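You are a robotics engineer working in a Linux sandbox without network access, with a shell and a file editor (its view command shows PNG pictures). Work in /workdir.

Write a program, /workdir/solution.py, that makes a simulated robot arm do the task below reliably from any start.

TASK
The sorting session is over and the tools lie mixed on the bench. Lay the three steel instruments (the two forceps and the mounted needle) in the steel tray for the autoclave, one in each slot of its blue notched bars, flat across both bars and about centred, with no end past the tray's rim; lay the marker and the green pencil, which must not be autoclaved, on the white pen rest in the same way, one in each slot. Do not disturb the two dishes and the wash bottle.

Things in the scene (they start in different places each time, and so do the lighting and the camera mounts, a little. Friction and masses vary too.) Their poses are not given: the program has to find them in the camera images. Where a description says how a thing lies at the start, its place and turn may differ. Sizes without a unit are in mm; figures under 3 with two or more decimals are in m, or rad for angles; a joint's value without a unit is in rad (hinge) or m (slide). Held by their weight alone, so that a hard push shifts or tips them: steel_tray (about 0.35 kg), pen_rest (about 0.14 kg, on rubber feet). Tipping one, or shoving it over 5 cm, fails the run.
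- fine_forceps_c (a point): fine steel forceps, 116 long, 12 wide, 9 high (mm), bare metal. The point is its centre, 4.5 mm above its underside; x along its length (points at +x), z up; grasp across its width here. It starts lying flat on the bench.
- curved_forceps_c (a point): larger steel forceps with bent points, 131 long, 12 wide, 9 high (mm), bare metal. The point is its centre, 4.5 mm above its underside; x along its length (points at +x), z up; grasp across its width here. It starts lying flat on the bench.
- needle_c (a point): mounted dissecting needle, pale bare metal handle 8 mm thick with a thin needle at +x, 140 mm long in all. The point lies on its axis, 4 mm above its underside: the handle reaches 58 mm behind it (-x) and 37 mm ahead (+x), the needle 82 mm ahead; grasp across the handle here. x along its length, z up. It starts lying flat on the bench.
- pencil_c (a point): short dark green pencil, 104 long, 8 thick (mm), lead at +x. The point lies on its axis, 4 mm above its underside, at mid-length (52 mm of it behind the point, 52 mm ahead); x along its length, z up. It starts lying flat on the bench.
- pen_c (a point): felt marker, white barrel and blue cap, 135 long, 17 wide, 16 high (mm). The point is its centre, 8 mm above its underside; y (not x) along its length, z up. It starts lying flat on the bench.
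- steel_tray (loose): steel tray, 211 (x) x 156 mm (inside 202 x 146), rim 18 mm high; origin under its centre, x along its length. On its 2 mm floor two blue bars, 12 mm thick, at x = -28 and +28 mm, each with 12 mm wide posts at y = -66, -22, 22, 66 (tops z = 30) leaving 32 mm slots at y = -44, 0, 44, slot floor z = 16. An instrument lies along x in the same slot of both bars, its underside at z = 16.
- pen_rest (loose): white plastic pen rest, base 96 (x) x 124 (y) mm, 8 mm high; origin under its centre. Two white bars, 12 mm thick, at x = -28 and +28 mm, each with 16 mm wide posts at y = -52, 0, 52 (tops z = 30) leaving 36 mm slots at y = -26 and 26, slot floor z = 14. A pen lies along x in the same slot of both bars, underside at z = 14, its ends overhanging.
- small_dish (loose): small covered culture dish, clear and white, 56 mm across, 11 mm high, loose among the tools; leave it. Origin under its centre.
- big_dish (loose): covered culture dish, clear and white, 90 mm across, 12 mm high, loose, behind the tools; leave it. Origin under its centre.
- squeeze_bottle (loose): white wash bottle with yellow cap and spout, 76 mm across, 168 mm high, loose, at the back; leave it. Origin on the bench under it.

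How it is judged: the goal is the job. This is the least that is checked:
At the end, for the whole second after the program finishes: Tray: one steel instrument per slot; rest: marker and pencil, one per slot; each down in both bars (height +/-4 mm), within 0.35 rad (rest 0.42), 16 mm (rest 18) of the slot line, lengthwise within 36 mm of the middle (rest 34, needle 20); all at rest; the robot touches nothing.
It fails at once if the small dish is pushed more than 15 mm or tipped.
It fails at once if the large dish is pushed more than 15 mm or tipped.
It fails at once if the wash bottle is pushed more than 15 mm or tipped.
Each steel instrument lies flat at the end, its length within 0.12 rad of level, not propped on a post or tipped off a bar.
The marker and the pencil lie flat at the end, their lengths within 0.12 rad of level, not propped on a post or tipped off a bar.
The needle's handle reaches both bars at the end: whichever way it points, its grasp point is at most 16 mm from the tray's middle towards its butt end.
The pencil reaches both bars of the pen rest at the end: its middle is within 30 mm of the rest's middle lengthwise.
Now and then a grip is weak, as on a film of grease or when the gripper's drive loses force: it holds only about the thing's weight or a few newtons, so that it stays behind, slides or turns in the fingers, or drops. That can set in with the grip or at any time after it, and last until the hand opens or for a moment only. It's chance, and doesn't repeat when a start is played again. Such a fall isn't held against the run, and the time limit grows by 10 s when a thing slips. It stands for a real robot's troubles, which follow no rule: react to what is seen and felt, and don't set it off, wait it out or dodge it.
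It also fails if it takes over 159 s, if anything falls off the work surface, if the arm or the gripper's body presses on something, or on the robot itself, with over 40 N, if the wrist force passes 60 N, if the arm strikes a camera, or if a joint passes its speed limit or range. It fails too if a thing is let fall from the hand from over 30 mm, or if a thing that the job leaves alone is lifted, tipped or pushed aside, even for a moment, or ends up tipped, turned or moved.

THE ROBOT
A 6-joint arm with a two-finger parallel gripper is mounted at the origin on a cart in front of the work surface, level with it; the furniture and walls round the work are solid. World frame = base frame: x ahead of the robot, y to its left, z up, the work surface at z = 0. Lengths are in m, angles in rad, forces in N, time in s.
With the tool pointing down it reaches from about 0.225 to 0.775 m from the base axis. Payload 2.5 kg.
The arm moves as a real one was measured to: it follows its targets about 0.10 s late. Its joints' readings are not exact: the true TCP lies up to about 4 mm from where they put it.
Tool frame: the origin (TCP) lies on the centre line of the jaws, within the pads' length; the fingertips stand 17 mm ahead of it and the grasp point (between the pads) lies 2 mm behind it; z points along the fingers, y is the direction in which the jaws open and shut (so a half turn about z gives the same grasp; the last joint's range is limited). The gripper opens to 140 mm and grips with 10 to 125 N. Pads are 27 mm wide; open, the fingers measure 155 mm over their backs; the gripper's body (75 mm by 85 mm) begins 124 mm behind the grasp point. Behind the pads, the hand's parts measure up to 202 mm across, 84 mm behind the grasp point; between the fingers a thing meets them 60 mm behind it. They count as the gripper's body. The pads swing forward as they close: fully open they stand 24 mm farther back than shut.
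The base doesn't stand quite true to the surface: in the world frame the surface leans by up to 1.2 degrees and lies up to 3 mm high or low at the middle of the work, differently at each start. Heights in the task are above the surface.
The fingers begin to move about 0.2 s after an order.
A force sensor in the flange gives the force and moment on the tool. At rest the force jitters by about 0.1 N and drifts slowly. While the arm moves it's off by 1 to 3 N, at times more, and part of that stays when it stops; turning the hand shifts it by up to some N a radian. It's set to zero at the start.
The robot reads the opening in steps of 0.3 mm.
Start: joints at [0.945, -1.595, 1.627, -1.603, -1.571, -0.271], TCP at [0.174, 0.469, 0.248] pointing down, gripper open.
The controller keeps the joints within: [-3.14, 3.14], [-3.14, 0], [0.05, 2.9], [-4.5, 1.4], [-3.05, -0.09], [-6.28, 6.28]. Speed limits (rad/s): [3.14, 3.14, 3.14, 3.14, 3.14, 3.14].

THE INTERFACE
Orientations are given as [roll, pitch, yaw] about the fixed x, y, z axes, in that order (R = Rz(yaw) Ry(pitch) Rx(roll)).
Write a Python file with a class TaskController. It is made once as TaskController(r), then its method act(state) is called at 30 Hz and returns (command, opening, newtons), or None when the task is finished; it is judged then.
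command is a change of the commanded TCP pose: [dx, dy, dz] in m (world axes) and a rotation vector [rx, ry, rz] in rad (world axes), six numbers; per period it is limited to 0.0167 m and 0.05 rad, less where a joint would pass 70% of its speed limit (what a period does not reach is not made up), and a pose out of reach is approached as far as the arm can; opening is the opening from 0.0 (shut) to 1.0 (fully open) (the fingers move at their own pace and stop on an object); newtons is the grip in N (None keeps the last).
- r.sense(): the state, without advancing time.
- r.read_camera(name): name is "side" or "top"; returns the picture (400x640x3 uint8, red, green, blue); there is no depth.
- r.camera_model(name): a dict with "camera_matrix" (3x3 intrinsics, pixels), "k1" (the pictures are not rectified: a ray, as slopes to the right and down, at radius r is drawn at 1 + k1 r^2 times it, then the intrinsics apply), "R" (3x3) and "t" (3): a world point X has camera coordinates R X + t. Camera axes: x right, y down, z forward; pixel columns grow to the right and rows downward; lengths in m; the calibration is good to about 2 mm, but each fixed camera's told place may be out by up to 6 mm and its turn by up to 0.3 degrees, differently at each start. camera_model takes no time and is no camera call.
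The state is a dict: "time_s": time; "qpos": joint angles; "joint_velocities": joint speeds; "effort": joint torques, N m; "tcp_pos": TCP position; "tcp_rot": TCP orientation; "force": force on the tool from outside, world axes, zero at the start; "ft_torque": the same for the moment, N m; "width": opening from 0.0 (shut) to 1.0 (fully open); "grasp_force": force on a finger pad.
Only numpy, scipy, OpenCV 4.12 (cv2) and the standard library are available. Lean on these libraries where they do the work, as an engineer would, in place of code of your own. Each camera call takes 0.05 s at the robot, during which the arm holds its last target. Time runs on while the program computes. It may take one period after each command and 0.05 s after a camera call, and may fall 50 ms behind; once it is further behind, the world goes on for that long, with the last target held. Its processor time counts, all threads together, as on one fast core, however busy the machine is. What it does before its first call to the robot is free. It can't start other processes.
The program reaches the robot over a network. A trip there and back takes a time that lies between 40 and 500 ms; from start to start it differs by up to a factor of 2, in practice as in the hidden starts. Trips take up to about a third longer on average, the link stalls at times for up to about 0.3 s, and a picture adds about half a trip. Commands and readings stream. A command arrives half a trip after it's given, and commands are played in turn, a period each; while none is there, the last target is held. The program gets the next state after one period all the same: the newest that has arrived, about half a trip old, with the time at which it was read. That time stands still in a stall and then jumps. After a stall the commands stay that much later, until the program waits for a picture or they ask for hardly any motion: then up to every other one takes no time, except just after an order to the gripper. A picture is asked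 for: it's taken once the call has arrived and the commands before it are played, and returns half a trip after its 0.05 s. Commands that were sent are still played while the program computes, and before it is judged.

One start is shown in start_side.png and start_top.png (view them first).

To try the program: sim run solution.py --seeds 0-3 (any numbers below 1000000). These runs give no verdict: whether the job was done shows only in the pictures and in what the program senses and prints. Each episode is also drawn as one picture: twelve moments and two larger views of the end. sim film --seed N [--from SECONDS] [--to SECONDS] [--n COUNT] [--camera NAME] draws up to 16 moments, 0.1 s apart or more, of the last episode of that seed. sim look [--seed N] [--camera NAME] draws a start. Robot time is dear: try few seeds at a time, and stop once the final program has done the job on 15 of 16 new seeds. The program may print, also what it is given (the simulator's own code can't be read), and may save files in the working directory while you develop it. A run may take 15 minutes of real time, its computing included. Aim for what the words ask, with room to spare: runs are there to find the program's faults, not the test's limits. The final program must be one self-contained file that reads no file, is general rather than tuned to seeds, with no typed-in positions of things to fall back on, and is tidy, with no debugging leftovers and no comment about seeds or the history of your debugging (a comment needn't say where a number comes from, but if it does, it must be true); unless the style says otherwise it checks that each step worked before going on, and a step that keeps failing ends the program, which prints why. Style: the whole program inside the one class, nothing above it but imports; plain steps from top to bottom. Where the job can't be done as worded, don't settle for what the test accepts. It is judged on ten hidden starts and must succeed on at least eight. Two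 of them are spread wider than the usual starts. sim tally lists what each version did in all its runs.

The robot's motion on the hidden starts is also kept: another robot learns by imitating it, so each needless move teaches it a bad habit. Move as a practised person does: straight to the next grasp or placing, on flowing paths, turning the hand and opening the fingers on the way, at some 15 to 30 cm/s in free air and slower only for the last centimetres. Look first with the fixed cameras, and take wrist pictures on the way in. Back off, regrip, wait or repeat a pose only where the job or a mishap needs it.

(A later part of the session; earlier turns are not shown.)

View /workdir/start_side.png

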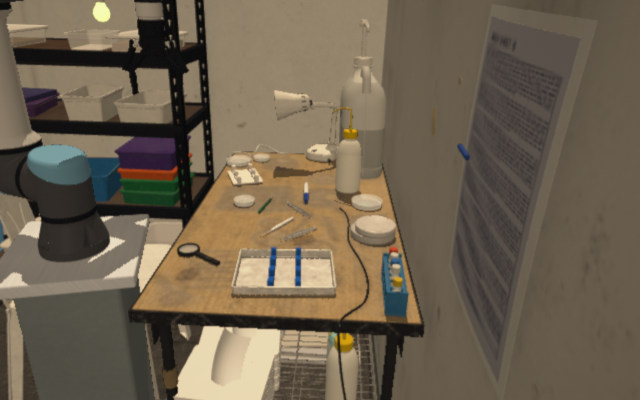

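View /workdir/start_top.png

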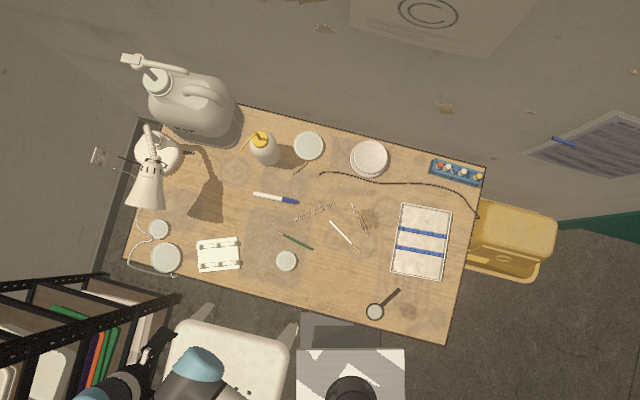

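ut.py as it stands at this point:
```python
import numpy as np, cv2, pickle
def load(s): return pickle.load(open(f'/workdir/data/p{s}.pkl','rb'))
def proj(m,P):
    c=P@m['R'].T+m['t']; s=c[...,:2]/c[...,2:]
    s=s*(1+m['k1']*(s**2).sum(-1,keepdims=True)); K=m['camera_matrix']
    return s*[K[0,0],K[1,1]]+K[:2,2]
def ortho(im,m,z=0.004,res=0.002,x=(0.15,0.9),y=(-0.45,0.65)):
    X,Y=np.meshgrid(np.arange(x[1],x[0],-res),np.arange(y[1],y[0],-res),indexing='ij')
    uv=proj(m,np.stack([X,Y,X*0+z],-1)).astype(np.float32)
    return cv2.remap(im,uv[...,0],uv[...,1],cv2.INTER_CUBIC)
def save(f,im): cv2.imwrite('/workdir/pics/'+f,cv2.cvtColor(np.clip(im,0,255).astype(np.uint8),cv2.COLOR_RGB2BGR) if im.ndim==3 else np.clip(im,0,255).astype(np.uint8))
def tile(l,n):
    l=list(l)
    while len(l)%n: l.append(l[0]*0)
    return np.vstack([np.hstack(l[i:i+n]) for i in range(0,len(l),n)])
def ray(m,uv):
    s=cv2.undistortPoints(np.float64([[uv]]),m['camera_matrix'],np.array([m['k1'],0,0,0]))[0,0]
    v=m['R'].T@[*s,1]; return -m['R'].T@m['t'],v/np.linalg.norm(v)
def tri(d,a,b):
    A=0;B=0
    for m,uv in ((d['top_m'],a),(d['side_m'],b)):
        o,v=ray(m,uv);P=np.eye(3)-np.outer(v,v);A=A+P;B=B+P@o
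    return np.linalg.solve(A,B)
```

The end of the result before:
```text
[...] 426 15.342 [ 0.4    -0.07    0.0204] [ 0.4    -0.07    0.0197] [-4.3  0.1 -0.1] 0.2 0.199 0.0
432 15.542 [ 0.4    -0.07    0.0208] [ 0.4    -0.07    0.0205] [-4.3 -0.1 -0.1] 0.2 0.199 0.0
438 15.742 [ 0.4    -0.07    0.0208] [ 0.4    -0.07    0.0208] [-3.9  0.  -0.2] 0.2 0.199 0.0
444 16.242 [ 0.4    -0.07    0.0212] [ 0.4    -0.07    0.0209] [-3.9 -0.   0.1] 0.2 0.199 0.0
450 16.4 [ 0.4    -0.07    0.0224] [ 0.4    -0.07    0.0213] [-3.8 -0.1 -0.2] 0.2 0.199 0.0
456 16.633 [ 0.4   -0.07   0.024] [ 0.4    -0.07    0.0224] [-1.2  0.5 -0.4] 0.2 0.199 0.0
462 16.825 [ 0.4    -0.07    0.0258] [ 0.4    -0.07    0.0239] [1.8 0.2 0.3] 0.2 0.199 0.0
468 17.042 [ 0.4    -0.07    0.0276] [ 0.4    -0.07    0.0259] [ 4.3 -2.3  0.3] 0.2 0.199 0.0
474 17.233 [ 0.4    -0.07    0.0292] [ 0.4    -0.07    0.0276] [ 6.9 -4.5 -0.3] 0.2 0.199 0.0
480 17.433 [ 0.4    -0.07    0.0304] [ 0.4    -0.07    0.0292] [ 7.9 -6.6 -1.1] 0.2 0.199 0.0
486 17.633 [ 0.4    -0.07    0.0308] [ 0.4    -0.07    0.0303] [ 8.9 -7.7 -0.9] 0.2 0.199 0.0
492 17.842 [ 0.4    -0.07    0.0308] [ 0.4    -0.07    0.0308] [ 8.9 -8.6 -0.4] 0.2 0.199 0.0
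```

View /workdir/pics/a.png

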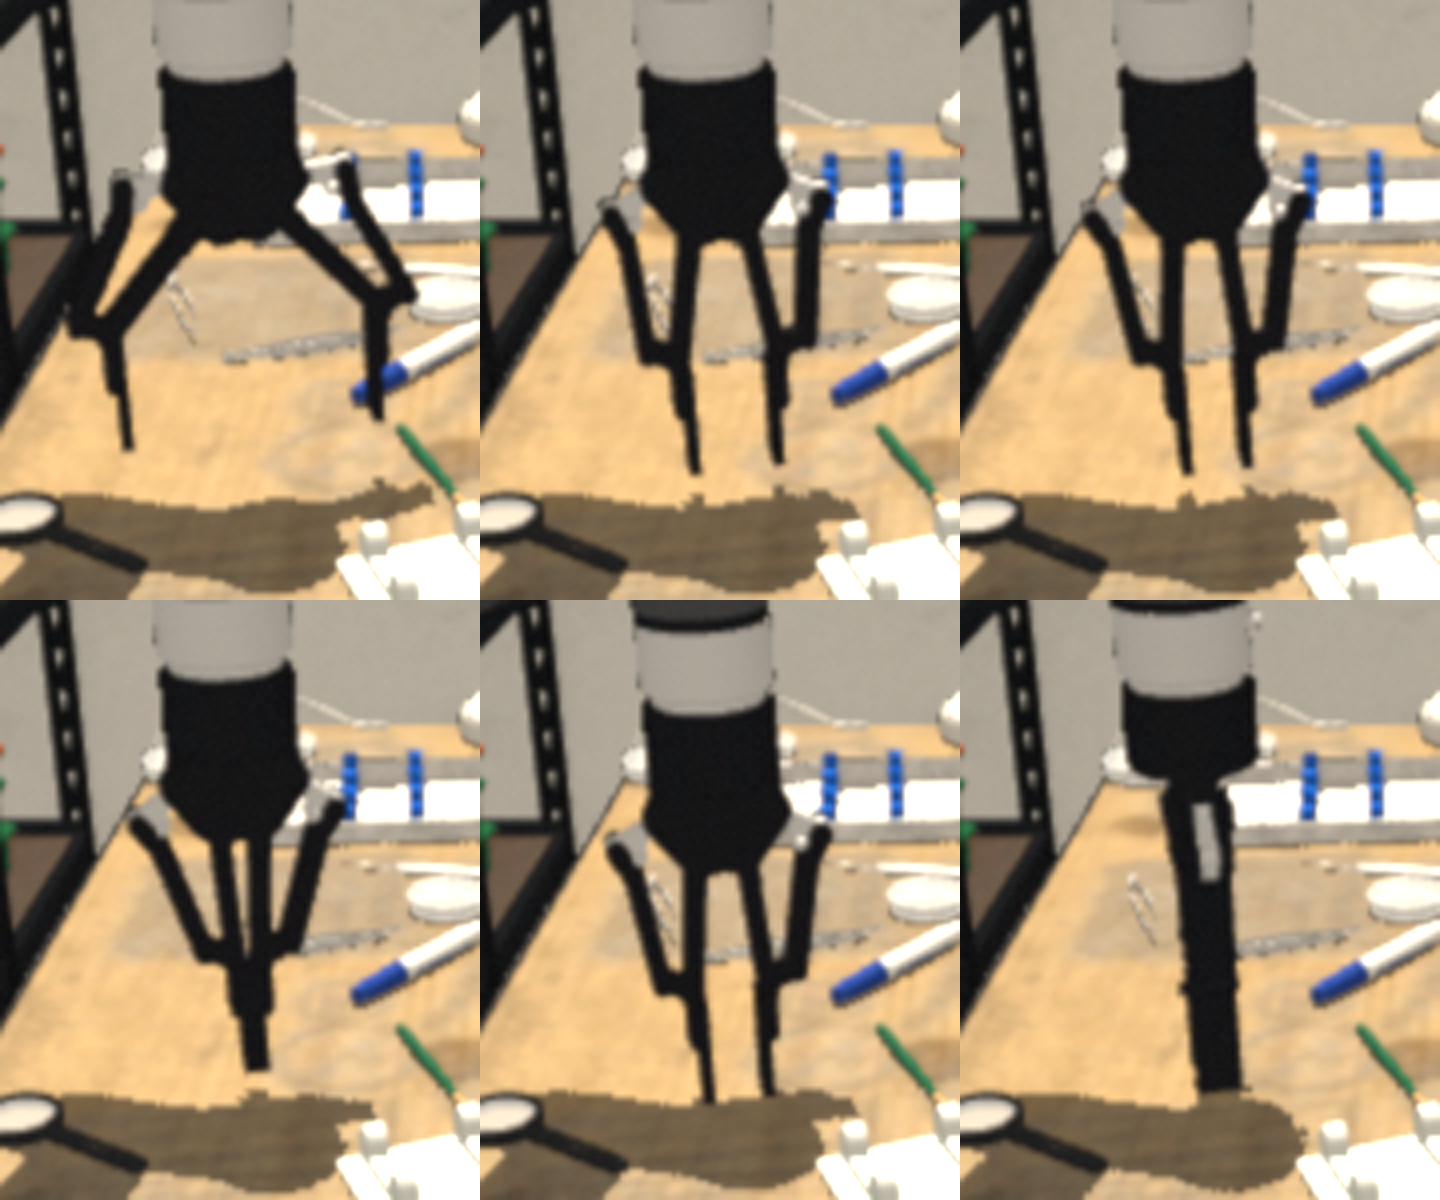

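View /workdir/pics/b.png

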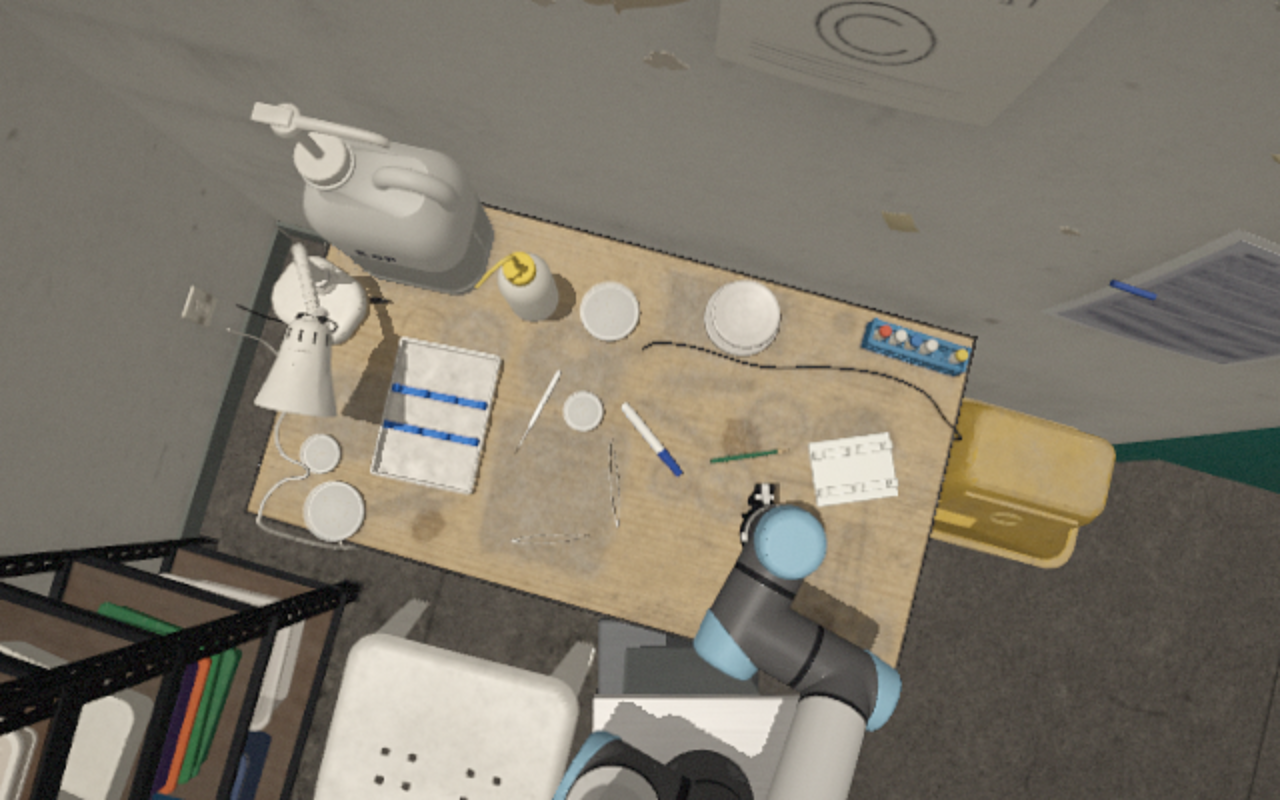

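```bash
cd /workdir; cat > vis.py <<'E'
import cv2
import numpy as np
from scipy import ndimage, optimize
from scipy.spatial.transform import Rotation


class TaskController:
    CELL = 0.0025
    CORNER = np.array([0.15, -0.50])
    CELLS = (290, 470)

    TOOLS = {
        "pencil": dict(ends=(-0.052, 0.052), width=0.008, height=0.008, holder="rest"),
        "marker": dict(ends=(-0.068, 0.068), width=0.017, height=0.016, holder="rest"),
        "needle": dict(ends=(-0.058, 0.082), width=0.008, height=0.008, holder="tray"),
        "forceps A": dict(ends=(-0.066, 0.066), width=0.012, height=0.009, holder="tray"),
        "forceps B": dict(ends=(-0.066, 0.066), width=0.012, height=0.009, holder="tray"),
    }
    HOLDERS = {
        "tray": dict(half=(0.1055, 0.078), floor=0.002, rim=0.018, seat=0.016, slots=(-0.044, 0.0, 0.044), gap=0.032),
        "rest": dict(half=(0.048, 0.062), floor=0.008, rim=0.008, seat=0.014, slots=(-0.026, 0.026), gap=0.036),
    }
    # (map, x from, x to, half width, border, weight, border weight), mm
    PATTERNS = {
        "tray": [("blue", -34, -22, 73, 6, 0.5, 0.5), ("blue", 22, 34, 73, 6, 0.5, 0.5)],
        "rest": [("pale", -48, 48, 62, 8, 1.0, 0.6)],
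        "pencil": [("green", -52, 40, 4, 5, 1.0, 1.0), ("lead", 41, 51, 3, 0, 0.15, 0.0)],
        "marker": [("blue", 24, 67, 8, 5, 0.6, 0.6), ("pale", -67, 22, 7, 5, 0.4, 0.3)],
        "needle": [("shiny", -58, 37, 4, 5, 1.0, 1.0), ("wire", 42, 78, 3, 0, 0.25, 0.0)],
        "forceps": [("steel", -58, 58, 6, 7, 1.0, 1.0)],
    }

    def __init__(self, r):
        self.r = r
        self.cameras = {name: dict(r.camera_model(name)) for name in ("top", "side")}
        self.grid = self.CORNER + self.CELL * np.moveaxis(np.indices(self.CELLS), 0, -1)
        self.middle = self.grid.mean(axis=(0, 1))
        self.slope = np.zeros(2)
        self.poses = {}

    @staticmethod
    def to_world(pose, points):
        c, s = np.cos(pose[2]), np.sin(pose[2])
        return np.asarray(points) @ np.array([[c, s], [-s, c]]) + pose[:2]

    @staticmethod
    def to_local(pose, points):
        c, s = np.cos(pose[2]), np.sin(pose[2])
        return (np.asarray(points) - pose[:2]) @ np.array([[c, -s], [s, c]])

    @staticmethod
    def ramp(value, low, high):
        return np.clip((value - low) / (high - low), 0.0, 1.0)

    @staticmethod
    def morph(image, operation, size):
        kernel = cv2.getStructuringElement(cv2.MORPH_ELLIPSE, (size, size))
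        return cv2.morphologyEx(image.astype(np.float32), operation, kernel)

    def above_bench(self, xy, height):
        z = (xy - self.middle) @ self.slope + height
        return np.concatenate([xy, z[..., None]], axis=-1)

    def project(self, camera, points):
        model = self.cameras[camera]
        seen = points @ model["R"].T + model["t"]
        slopes = seen[..., :2] / seen[..., 2:]
        slopes *= 1 + model["k1"] * (slopes[..., :1] ** 2 + slopes[..., 1:] ** 2)
        return slopes * np.diag(model["camera_matrix"])[:2] + model["camera_matrix"][:2, 2]

    def unproject(self, pixels, z):
        model = self.cameras["top"]
        slopes = cv2.undistortPoints(np.float64(pixels).reshape(-1, 1, 2), model["camera_matrix"],
                                     np.array([model["k1"], 0, 0, 0]))[:, 0]
        rays = np.c_[slopes, np.ones(len(slopes))] @ model["R"]
        eye = -model["R"].T @ model["t"]
        return eye + rays * (z - eye[2]) / rays[:, 2:]

    def mapper(self, camera, height):
        pixels = self.project(camera, self.above_bench(self.grid, height)).astype(np.float32)
        return lambda image: cv2.remap(image.astype(np.float32), pixels, None, cv2.INTER_LINEAR)

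    def colours(self, camera, picture):
        red, green, blue = cv2.split(np.log(picture.astype(np.float32) + 8))
        channels = cv2.merge([green, blue - red, green - red])
        samples = self.mapper(camera, 0.0)(channels)[::3, ::3].reshape(-1, 3)
        wood = samples[samples[:, 1] < np.percentile(samples[:, 1], 45)]
        return cv2.split(channels - np.median(wood, axis=0))

    def level(self, top, side):
        """Fit the bench's lean and the side camera's aim so that the stains agree in both views."""
        layers = {}
        for camera, (light, cold, _) in (("top", top), ("side", side)):
            flatten = self.mapper(camera, 0.0)
            bare = flatten(self.morph((np.abs(cold) < 0.27) & (light > -1.2), cv2.MORPH_ERODE, 5)) * self.bench
            blurs = [cv2.GaussianBlur(flatten(cold) * bare, None, s) / (cv2.GaussianBlur(bare, None, s) + 1e-3) for s in (2, 16)]
            layers[camera] = (blurs[0] - blurs[1], bare)
        use = (layers["top"][1] * layers["side"][1] > 0.9)
        use[::2] = use[:, ::2] = False
        xy, wanted = self.grid[use], layers["top"][0][use]
        model = self.cameras["side"]
        eye = -model["R"].T @ model["t"]

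        def misfit(p):
            rays = Rotation.from_rotvec(p[2:5]).apply(self.above_bench(xy, (xy - self.middle) @ p[:2]) - eye - p[5:8])
            cells = (eye[:2] - rays[:, :2] * eye[2] / rays[:, 2:] - self.CORNER) / self.CELL
            seen = ndimage.map_coordinates(layers["side"][0], cells.T, order=1)
            return np.r_[(seen * (1 + p[8]) - wanted) / 0.02, 3 * p[2:5] / 0.003, 3 * p[5:8] / 0.005]

        fit = optimize.least_squares(misfit, np.zeros(9), x_scale=[0.01]*8+[0.2], loss="soft_l1", max_nfev=20, ftol=1e-4)
        p = fit.x
        self.fit=fit
        self.slope = p[:2]
        model["R"] = model["R"] @ Rotation.from_rotvec(p[2:5]).as_matrix()
        model["t"] = -model["R"] @ (eye + p[5:8])

    def footprint(self, name, margin):
        if name in self.HOLDERS:
            length, half = self.HOLDERS[name]["half"]
            back, front = -length, length
        else:
            (back, front), half = self.TOOLS[name]["ends"], self.TOOLS[name]["width"] / 2
        back, front, half = back - margin, front + margin, half + margin
        corners = self.to_world(self.poses[name], [[back, -half], [front, -half], [front, half], [back, half]])
        cells = np.int32(np.round(16 * (corners - self.CORNER) / self.CELL))[:, ::-1]
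        return cv2.fillConvexPoly(np.zeros(self.CELLS, np.float32), cells, 1.0, shift=4)

    def match(self, name, maps, near=None):
        parts = []
        for key, back, front, half, border, weight, border_weight in self.PATTERNS[name.split()[0]]:
            step = 2 if half > 20 else 1
            x, y = np.mgrid[back - border + step / 2:front + border:step, -half - border + step / 2:half + border:step].reshape(2, -1)
            inside = (x > back) & (x < front) & (np.abs(y) < half)
            weights = np.where(inside, weight, -border_weight * 0.6) / inside.sum()
            parts.append((maps[key], np.c_[x, y] / 1000, weights))

        def score(pose):
            return sum(weights @ ndimage.map_coordinates(image, ((self.to_world(pose, points) - self.CORNER) / self.CELL).T, order=1)
                       for image, points, weights in parts)

        starts = [near]
        if near is None:
            peaks = []
            reach = int(max(np.hypot(*points.T).max() for _, points, _ in parts) / self.CELL) + 2
            symmetric = name in self.HOLDERS or len(parts) == 1
            for yaw in np.radians(np.arange(0, 180 if symmetric else 360, 6)):
                response = 0
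                for image, points, weights in parts:
                    cells = np.round(self.to_world(np.array([0, 0, yaw]), points) / self.CELL).astype(int) + reach
                    kernel = np.zeros((2 * reach + 1, 2 * reach + 1))
                    np.add.at(kernel, tuple(cells.T), weights)
                    response = response + cv2.matchTemplate(image.astype(np.float32), kernel.astype(np.float32), cv2.TM_CCORR)
                _, peak, _, cell = cv2.minMaxLoc(response)
                peaks.append((peak, *(self.grid[cell[1] + reach, cell[0] + reach]), yaw))
            starts = [np.array(peak[1:]) for peak in sorted(peaks)[-3:]]
        fits = [optimize.minimize(lambda pose: -score(pose), start, method="Nelder-Mead",
                                  options=dict(initial_simplex=start + np.r_[np.zeros((1, 3)), np.diag([0.003, 0.003, 0.04])], xatol=5e-4, fatol=5e-4))
                for start in starts]
        best = min(fits, key=lambda fit: fit.fun)
        return best.x, -best.fun

    def survey(self):
        top = self.colours("top", self.r.read_camera("top"))
        side = self.colours("side", self.r.read_camera("side"))
        light, cold, green = top
        flat = self.mapper("top", 0.0)
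        wood = self.morph(flat((np.abs(cold) < 0.2) & (light > -0.3)) > 0.5, cv2.MORPH_OPEN, 7)
        outline = max(cv2.findContours(wood.astype(np.uint8), cv2.RETR_EXTERNAL, cv2.CHAIN_APPROX_SIMPLE)[0], key=cv2.contourArea)
        self.bench = cv2.fillConvexPoly(np.zeros(self.CELLS, np.float32), cv2.convexHull(outline), 1.0)
        self.level(top, side)
        low, bars, oblique = self.mapper("top", 0.006), self.mapper("top", 0.018), self.mapper("side", 0.0045)
        blue = self.ramp(cold, 0.65, 1.25) * self.ramp(cold - green, 0.25, 0.4)
        pale = self.ramp(cold, 0.18, 0.32) * self.ramp(cold, 0.95, 0.75) * self.ramp(light, -0.9, -0.6)
        self.scores = {}
        self.poses["tray"], self.scores["tray"] = self.match("tray", {"blue": bars(blue) * self.bench})
        free = self.bench * (1 - self.footprint("tray", 0.004))
        self.poses["rest"], self.scores["rest"] = self.match("rest", {"pale": low(pale) * free})
        free *= 1 - self.footprint("rest", 0.004)
        bulky = self.morph(self.morph(low(np.abs(cold) > 0.27) > 0.5, cv2.MORPH_OPEN, 11), cv2.MORPH_DILATE, 5)
        black = self.morph(low((light < -0.9) & (cold > 0.2)) > 0.3, cv2.MORPH_DILATE, 5)
        clear = free * (1 - bulky) * self.morph(self.bench, cv2.MORPH_ERODE, 5)
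        speckle = low(self.ramp(np.abs(light - cv2.medianBlur(light, 5)), 0.02, 0.15))
        grey = low(self.ramp(cold - cv2.medianBlur(cold, 5), 0.015, 0.12))
        streak = oblique(self.ramp(self.morph(side[1], cv2.MORPH_TOPHAT, 9), 0.04, 0.25))
        maps = {
            "blue": low(blue) * (1 - self.footprint("tray", 0.0)) * self.bench,
            "pale": low(pale),
            "green": low(self.ramp(green - 0.6 * cold, 0.1, 0.45)) * self.bench,
            "lead": speckle,
            "shiny": low(self.ramp(self.morph(light + cold - green, cv2.MORPH_TOPHAT, 7), 0.15, 0.5)) * clear,
            "wire": (speckle + grey) / 2 * clear,
            "steel": (speckle + grey + streak) / 3 * clear * (1 - black),
        }
        self.maps=dict(maps)
        self.TOOLS["forceps C"]=self.TOOLS["forceps A"]
        for name in self.TOOLS:
            self.poses[name], self.scores[name] = self.match(name, maps)
            rest = 1 - self.footprint(name, 0.005)
            maps = {key: image * rest for key, image in maps.items()}
E
cat > tv.py <<'E'
from ut import *
import time,sys,vis
cv2.setNumThreads(1)
class R:
    def __init__(s,d): s.d=d
    def camera_model(s,n): return s.d[n+'_m']
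    def read_camera(s,n): return s.d[n][0]
    def sense(s): return s.d['state']
def crop(c,im,pose,cam='top',L=.1,W=.02,res=.001,h=.005):
    y,x=np.mgrid[-W:W:res,-L:L:res]
    uv=c.project(cam,c.above_bench(c.to_world(pose,np.stack([x,y],-1)),h)).astype(np.float32)
    return cv2.remap(im,uv,None,cv2.INTER_CUBIC)
if __name__=='__main__':
  out=[];mp=[];hs=[]
  for s in range(16):
    d=load(s);c=vis.TaskController(R(d));t=time.process_time();c.survey()
    print(s,round(time.process_time()-t,2),np.degrees(c.slope).round(2),np.degrees(c.fit.x[2:5]).round(2),(c.fit.x[5:8]*1e3).round(1),c.fit.nfev,{k:round(float(v),2) for k,v in c.scores.items()})
    for n in c.TOOLS:
        im=crop(c,d['top'][0],c.poses[n],res=.0008)
        for e in (*c.TOOLS[n]['ends'],0): im[:8,int((e+.1)/.0008)]=[255,0,0]
        im[-1]=0;out.append(im)
    mp.append(c.maps['steel'][::-1,::-1]*400+c.bench[::-1,::-1]*20)
  save('a.png',tile(out,6));save('b.png',tile(mp,4))
E
OMP_NUM_THREADS=1 python3 tv.py
```

View /workdir/pics/a.png

View /workdir/pics/b.png

```text
0 1.19 [-0.17  0.63] [ 0.01 -0.02  0.26] [-0.1 -0.4 -0.5] 8 {'tray': 0.73, 'rest': 0.62, 'pencil': 0.5, 'marker': 0.61, 'needle': 0.77, 'forceps A': 0.32, 'forceps B': 0.26, 'forceps C': 0.21}
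1 1.18 [-0.81 -0.31] [-0.01 -0.03 -0.13] [-4.6 11.8  0.4] 9 {'tray': 0.72, 'rest': 0.7, 'pencil': 0.49, 'marker': 0.62, 'needle': 0.79, 'forceps A': 0.32, 'forceps B': 0.29, 'forceps C': 0.21}
2 1.17 [0.26 0.67] [ 0.01 -0.05  0.48] [-3.6  5.4 -4.1] 10 {'tray': 0.61, 'rest': 0.78, 'pencil': 0.52, 'marker': 0.64, 'needle': 0.81, 'forceps A': 0.37, 'forceps B': 0.29, 'forceps C': 0.24}
3 1.15 [1.1  0.09] [-0.03  0.02 -0.23] [ 2.4 -2.   7. ] 8 {'tray': 0.62, 'rest': 0.58, 'pencil': 0.51, 'marker': 0.59, 'needle': 0.76, 'forceps A': 0.23, 'forceps B': 0.21, 'forceps C': 0.2}
4 1.17 [-0.75 -0.06] [ 0.01 -0.05  0.43] [-11.3   3.5  -1.9] 10 {'tray': 0.7, 'rest': 0.93, 'pencil': 0.56, 'marker': 0.7, 'needle': 0.75, 'forceps A': 0.29, 'forceps B': 0.22, 'forceps C': 0.19}
5 1.18 [0.24 0.97] [ 0.02 -0.01  0.23] [-1.   8.3 -5.5] 9 {'tray': 0.67, 'rest': 0.96, 'pencil': 0.5, 'marker': 0.68, 'needle': 0.76, 'forceps A': 0.34, 'forceps B': 0.3, 'forceps C': 0.18}
6 1.18 [-0.59  0.15] [ 0.02 -0.01 -0.12] [ -2.4 -15.    0.1] 9 {'tray': 0.42, 'rest': 0.86, 'pencil': 0.28, 'marker': 0.49, 'needle': 0.7, 'forceps A': 0.28, 'forceps B': 0.25, 'forceps C': 0.24}
7 1.17 [0.52 0.72] [ 0.02  0.   -0.07] [ 8.2  0.6 -1.1] 10 {'tray': 0.74, 'rest': 0.95, 'pencil': 0.57, 'marker': 0.66, 'needle': 0.78, 'forceps A': 0.25, 'forceps B': 0.23, 'forceps C': 0.22}
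8 1.12 [-0.21 -0.16] [-0.01  0.    0.  ] [-3.8 -2.2  4.7] 5 {'tray': 0.73, 'rest': 0.93, 'pencil': 0.52, 'marker': 0.7, 'needle': 0.76, 'forceps A': 0.28, 'forceps B': 0.27, 'forceps C': 0.25}
9 1.17 [-0.69 -0.25] [-0.01  0.03  0.34] [ 4.6 -4.2  1.2] 6 {'tray': 0.7, 'rest': 0.92, 'pencil': 0.49, 'marker': 0.64, 'needle': 0.75, 'forceps A': 0.24, 'forceps B': 0.23, 'forceps C': 0.21}
10 1.24 [-0.74  0.09] [ 0.   -0.01  0.15] [-0.2 -0.2 -7.3] 11 {'tray': 0.5, 'rest': 0.88, 'pencil': 0.29, 'marker': 0.36, 'needle': 0.76, 'forceps A': 0.27, 'forceps B': 0.26, 'forceps C': 0.24}
11 1.21 [ 0.62 -0.27] [ 0.   -0.01  0.37] [-14.2  -6.    1.9] 8 {'tray': 0.73, 'rest': 0.59, 'pencil': 0.47, 'marker': 0.61, 'needle': 0.85, 'forceps A': 0.31, 'forceps B': 0.29, 'forceps C': 0.22}
12 1.21 [ 0.86 -0.66] [-0.    0.    0.38] [-0.4  4.5  0. ] 7 {'tray': 0.62, 'rest': 0.94, 'pencil': 0.51, 'marker': 0.65, 'needle': 0.76, 'forceps A': 0.32, 'forceps B': 0.25, 'forceps C': 0.24}
13 1.2 [-0.75  0.22] [0.03 0.01 0.06] [ 4.5  1.4 -1.9] 6 {'tray': 0.46, 'rest': 0.6, 'pencil': 0.3, 'marker': 0.36, 'needle': 0.77, 'forceps A': 0.32, 'forceps B': 0.25, 'forceps C': 0.24}
14 1.23 [ 0.78 -0.31] [-0.09  0.03 -0.08] [2.4 5.5 2.8] 10 {'tray': 0.7, 'rest': 0.75, 'pencil': 0.49, 'marker': 0.62, 'needle': 0.72, 'forceps A': 0.33, 'forceps B': 0.21, 'forceps C': 0.21}
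15 1.23 [0.07 0.85] [-0.11  0.01 -0.01] [0.5 1.8 2.4] 8 {'tray': 0.42, 'rest': 0.92, 'pencil': 0.25, 'marker': 0.41, 'needle': 0.69, 'forceps A': 0.32, 'forceps B': 0.3, 'forceps C': 0.23}
```

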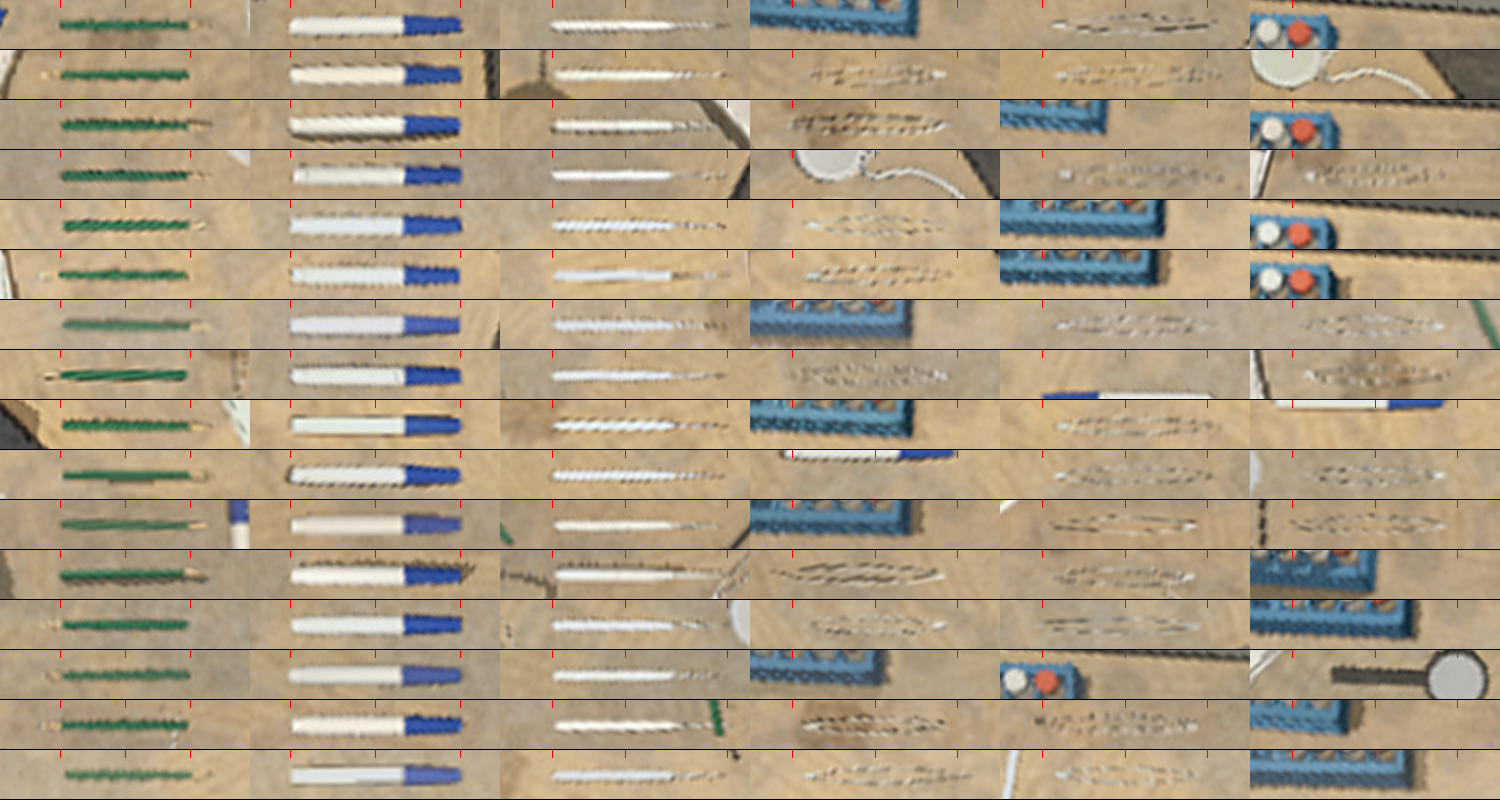

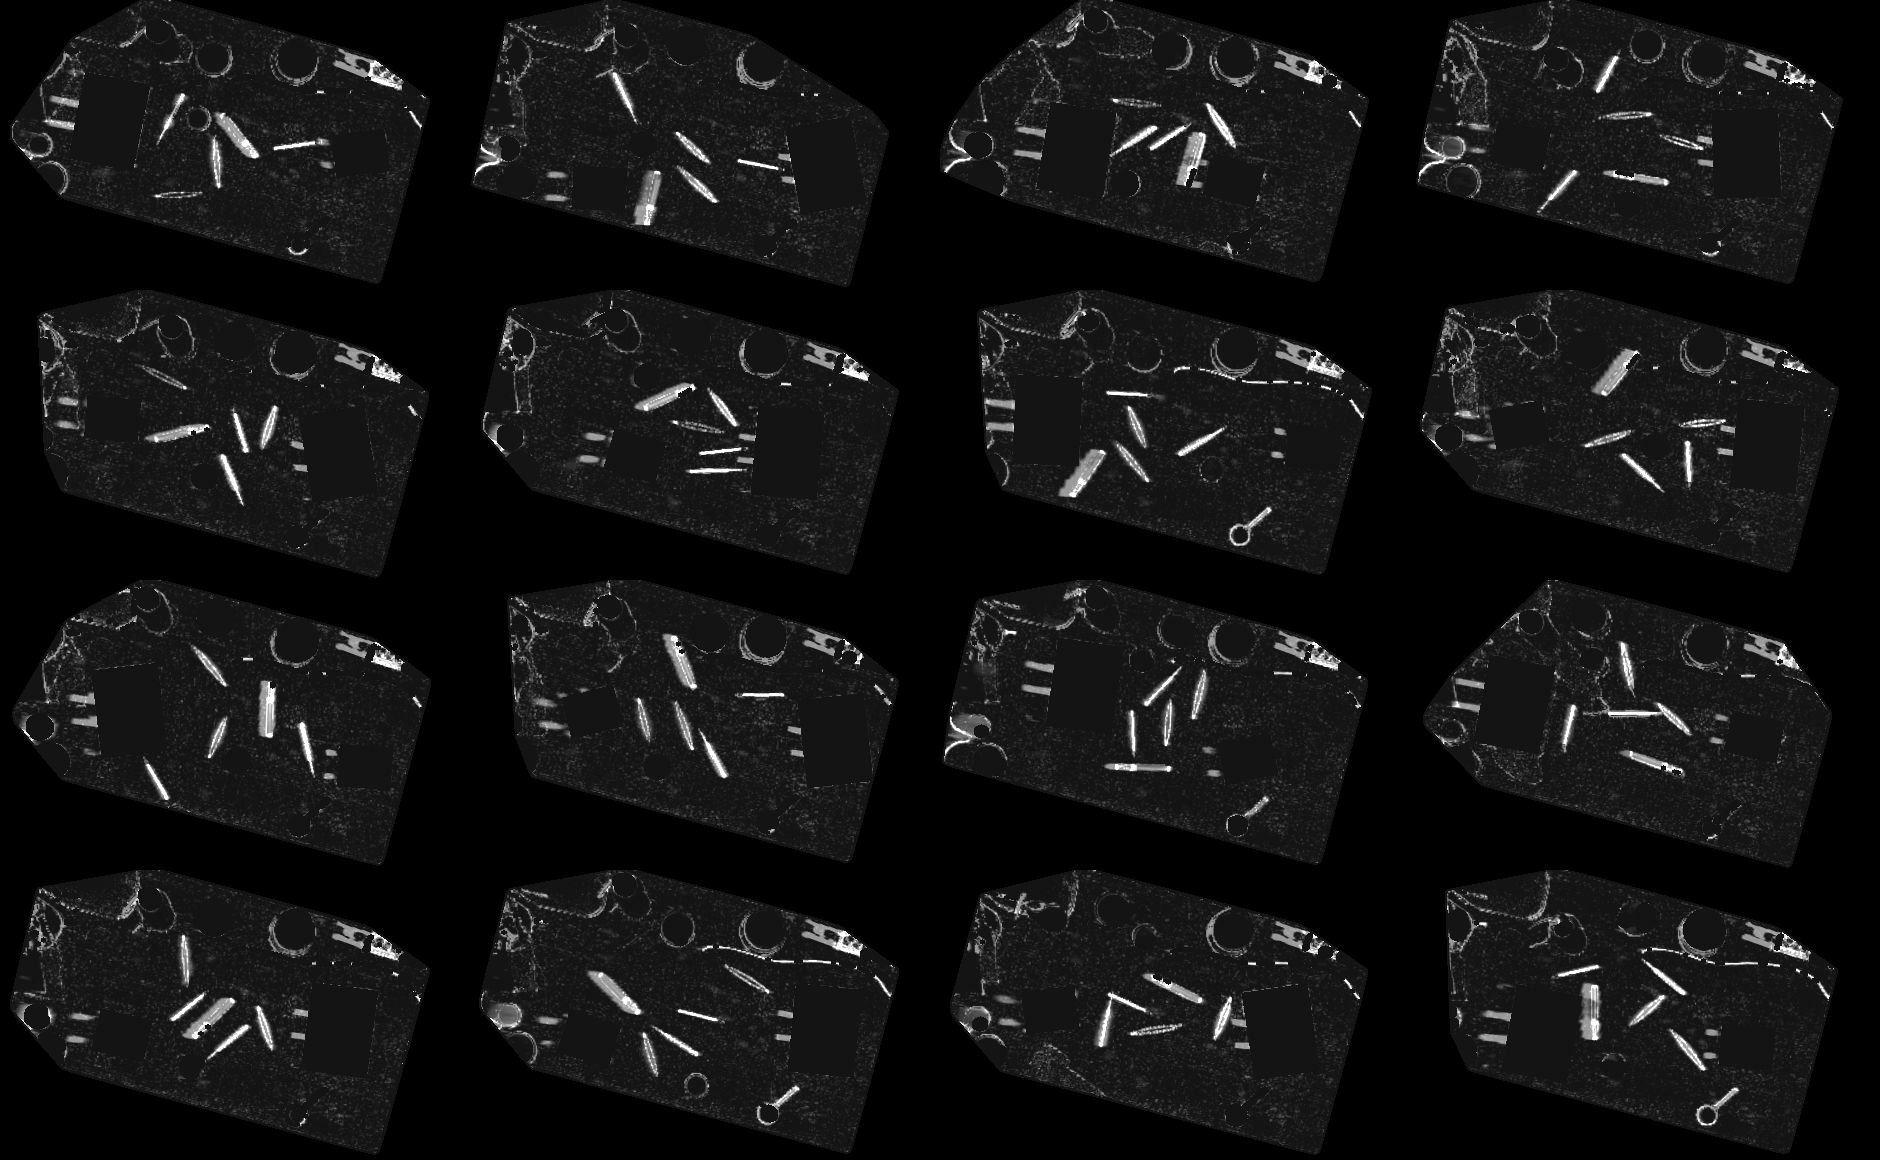

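```bash
cd /workdir; cat > t2.py <<'E'
from tv import *
np.set_printoptions(precision=2,suppress=True,linewidth=200)
for s in range(16):
    d=load(s);c=vis.TaskController(R(d));c.survey()
    ch=cv2.merge(c.colours('top',d['top'][0])); M=c.mapper('top',.006)(ch)
    S=c.mapper('side',.006)(cv2.merge(c.colours('side',d['side'][0])))
    def at(p,q): 
        i=((c.to_world(p,q)-c.CORNER)/c.CELL).round().astype(int); return M[i[0],i[1]]
    g=np.percentile(M[...,1],72)
    P=c.poses
    print(s,'g',round(g,2),'gs',np.percentile(S[...,1],72).round(2),'rest',at(P['rest'],[0,0])/g,'tray',at(P['tray'],[0,0])/g,'bar',at(P['tray'],[.028,0])/g,'cap',at(P['marker'],[.04,0])/g,'pen',at(P['pencil'],[0,0])/g,'ndl',at(P['needle'],[0,0])/g,'stain',M[110:120,285:295].mean((0,1))/g,'black',np.percentile(M[55:75,140:170,0],5).round(2)/g)
d=pickle.load(open('data/exp.pkl','rb'))
c=vis.TaskController(R(load(0)));ch=cv2.merge(c.colours('top',d['pics'][4][1]))
print(ch[270,372:418:2].T)
save('a.png',cv2.resize(d['pics'][4][1][235:345,340:450],None,fx=7,fy=7,interpolation=cv2.INTER_NEAREST))
E
OMP_NUM_THREADS=1 python3 t2.py
```

View /workdir/pics/a.png

```text
0 g 0.23 gs 0.33 rest [1.6  1.19 0.44] tray [1.23 1.12 0.38] bar [-0.71  5.49  2.79] cap [-2.52  5.43  2.04] pen [-1.73  2.67  3.07] ndl [1.59 1.3  0.48] stain [-0.18  0.43  0.13] black -4.4395
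1 g 0.23 gs 0.34 rest [1.54 1.24 0.52] tray [1.27 1.16 0.41] bar [-0.66  5.81  3.02] cap [-2.77  6.09  2.45] pen [-1.63  2.61  2.93] ndl [1.71 1.5  0.6 ] stain [-0.18  0.45  0.13] black -4.5092382
2 g 0.23 gs 0.34 rest [1.66 1.31 0.53] tray [1.32 1.14 0.39] bar [-0.33  4.78  2.24] cap [-2.55  5.88  2.27] pen [-1.88  2.7   3.18] ndl [1.66 1.4  0.56] stain [0.66 1.12 0.41] black -4.577519
3 g 0.24 gs 0.33 rest [1.72 1.14 0.44] tray [1.21 1.08 0.39] bar [-0.39  4.62  2.25] cap [-2.54  5.63  2.17] pen [-1.95  2.81  3.16] ndl [1.73 1.28 0.46] stain [-0.17  0.43  0.13] black -4.5949297
4 g 0.28 gs 0.32 rest [0.86 1.37 0.47] tray [0.86 1.21 0.48] bar [-0.53  4.45  2.33] cap [-2.29  5.    2.  ] pen [-1.43  2.33  2.73] ndl [0.93 1.42 0.5 ] stain [-0.12  0.33  0.09] black -3.8332088
5 g 0.29 gs 0.4 rest [0.82 1.43 0.5 ] tray [0.83 1.15 0.51] bar [-0.39  3.92  1.93] cap [-2.17  4.68  1.88] pen [-1.18  1.9   2.21] ndl [0.67 1.4  0.51] stain [0.78 1.42 0.5 ] black -3.8035088
6 g 0.22 gs 0.35 rest [1.08 1.45 0.52] tray [1.11 1.33 0.51] bar [-0.81  4.56  1.96] cap [-2.32  4.56  1.39] pen [-1.62  1.25  1.38] ndl [0.94 1.34 0.47] stain [-0.14  0.41  0.12] black -3.3056762
7 g 0.26 gs 0.35 rest [1.18 1.41 0.49] tray [1.1  1.08 0.41] bar [-0.74  5.25  2.64] cap [-2.51  5.26  2.  ] pen [-1.27  2.65  2.99] ndl [1.24 1.39 0.5 ] stain [-0.15  0.4   0.11] black -4.302473
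8 g 0.29 gs 0.32 rest [0.9  1.52 0.58] tray [0.9  1.17 0.56] bar [-0.55  4.07  2.01] cap [-2.04  4.67  1.84] pen [-1.52  2.17  2.55] ndl [0.95 1.53 0.58] stain [-0.1   0.3   0.08] black -3.7938063
9 g 0.27 gs 0.32 rest [1.11 1.38 0.49] tray [1.04 1.06 0.42] bar [-0.77  4.67  2.31] cap [-2.35  5.06  1.94] pen [-1.4   1.81  2.2 ] ndl [1.01 1.35 0.49] stain [0.02 0.59 0.18] black -4.0391407
10 g 0.22 gs 0.27 rest [1.88 1.47 0.65] tray [1.22 1.12 0.4 ] bar [-0.48  4.77  2.17] cap [-2.49  4.43  1.15] pen [-1.38  1.69  1.93] ndl [1.7  1.41 0.58] stain [-0.18  0.42  0.12] black -3.0858536
11 g 0.23 gs 0.29 rest [1.57 1.15 0.46] tray [1.29 1.09 0.39] bar [-1.6   6.2   3.15] cap [-2.78  5.73  2.19] pen [-1.15  2.46  2.8 ] ndl [1.58 1.29 0.51] stain [-0.15  0.42  0.12] black -4.185734
12 g 0.25 gs 0.36 rest [1.29 1.39 0.49] tray [1.13 1.04 0.36] bar [-0.09  4.28  2.08] cap [-2.34  5.5   2.19] pen [-1.55  2.52  2.93] ndl [1.19 1.28 0.46] stain [-0.17  0.39  0.11] black -4.3938136
13 g 0.22 gs 0.34 rest [1.85 1.24 0.52] tray [1.24 1.11 0.36] bar [-0.28  4.59  2.1 ] cap [-2.16  4.45  1.24] pen [-1.6   1.83  2.21] ndl [1.71 1.39 0.5 ] stain [-0.2   0.51  0.16] black -3.428336
14 g 0.23 gs 0.34 rest [1.74 1.3  0.53] tray [1.3  1.15 0.41] bar [-0.44  5.29  2.69] cap [-2.7   5.96  2.27] pen [-1.51  2.78  3.31] ndl [1.68 1.33 0.5 ] stain [-0.19  0.4   0.12] black -4.8001127
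15 g 0.23 gs 0.36 rest [0.97 1.52 0.53] tray [0.97 1.43 0.54] bar [-0.47  4.4   1.97] cap [-1.86  4.17  1.27] pen [-1.29  1.2   1.42] ndl [0.87 1.53 0.54] stain [-0.13  0.41  0.12] black -3.1836
[[-0.08 -0.94 -0.67 -0.19  0.06  0.16  0.22  0.19  0.2   0.21  0.2   0.2   0.2   0.2   0.19  0.19  0.2   0.19  0.17  0.12 -0.1  -0.02  0.02]
 [ 0.25  0.29  0.37  0.64  0.6   0.59  0.56  0.58  0.57  0.56  0.57  0.57  0.57  0.57  0.57  0.57  0.57  0.57  0.58  0.59  0.67 -0.01  0.03]
 [ 0.09  0.1   0.13  0.35  0.33  0.31  0.28  0.29  0.29  0.29  0.29  0.29  0.3   0.3   0.29  0.3   0.29  0.29  0.3   0.31  0.35  0.    0.02]]
```

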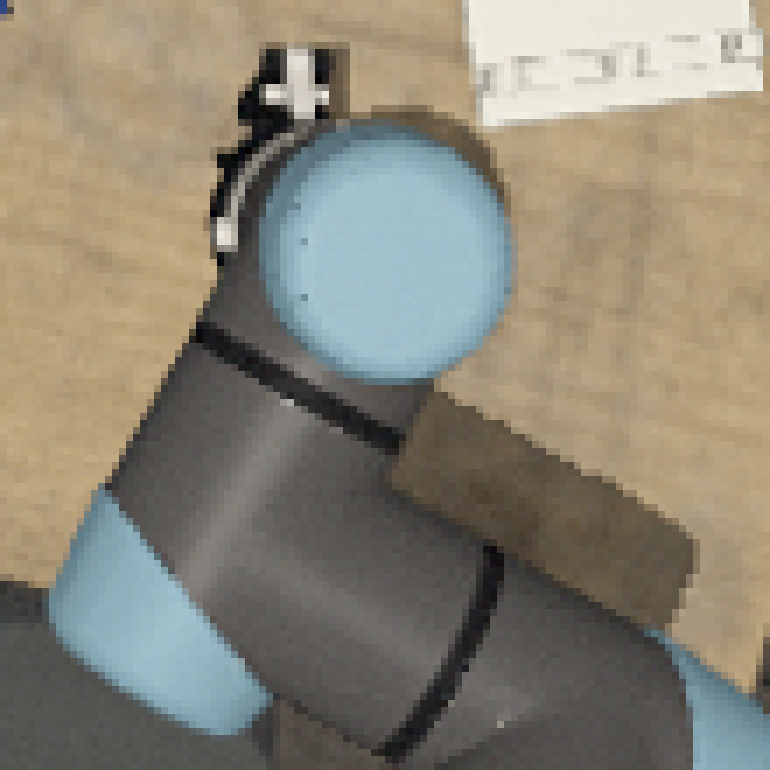

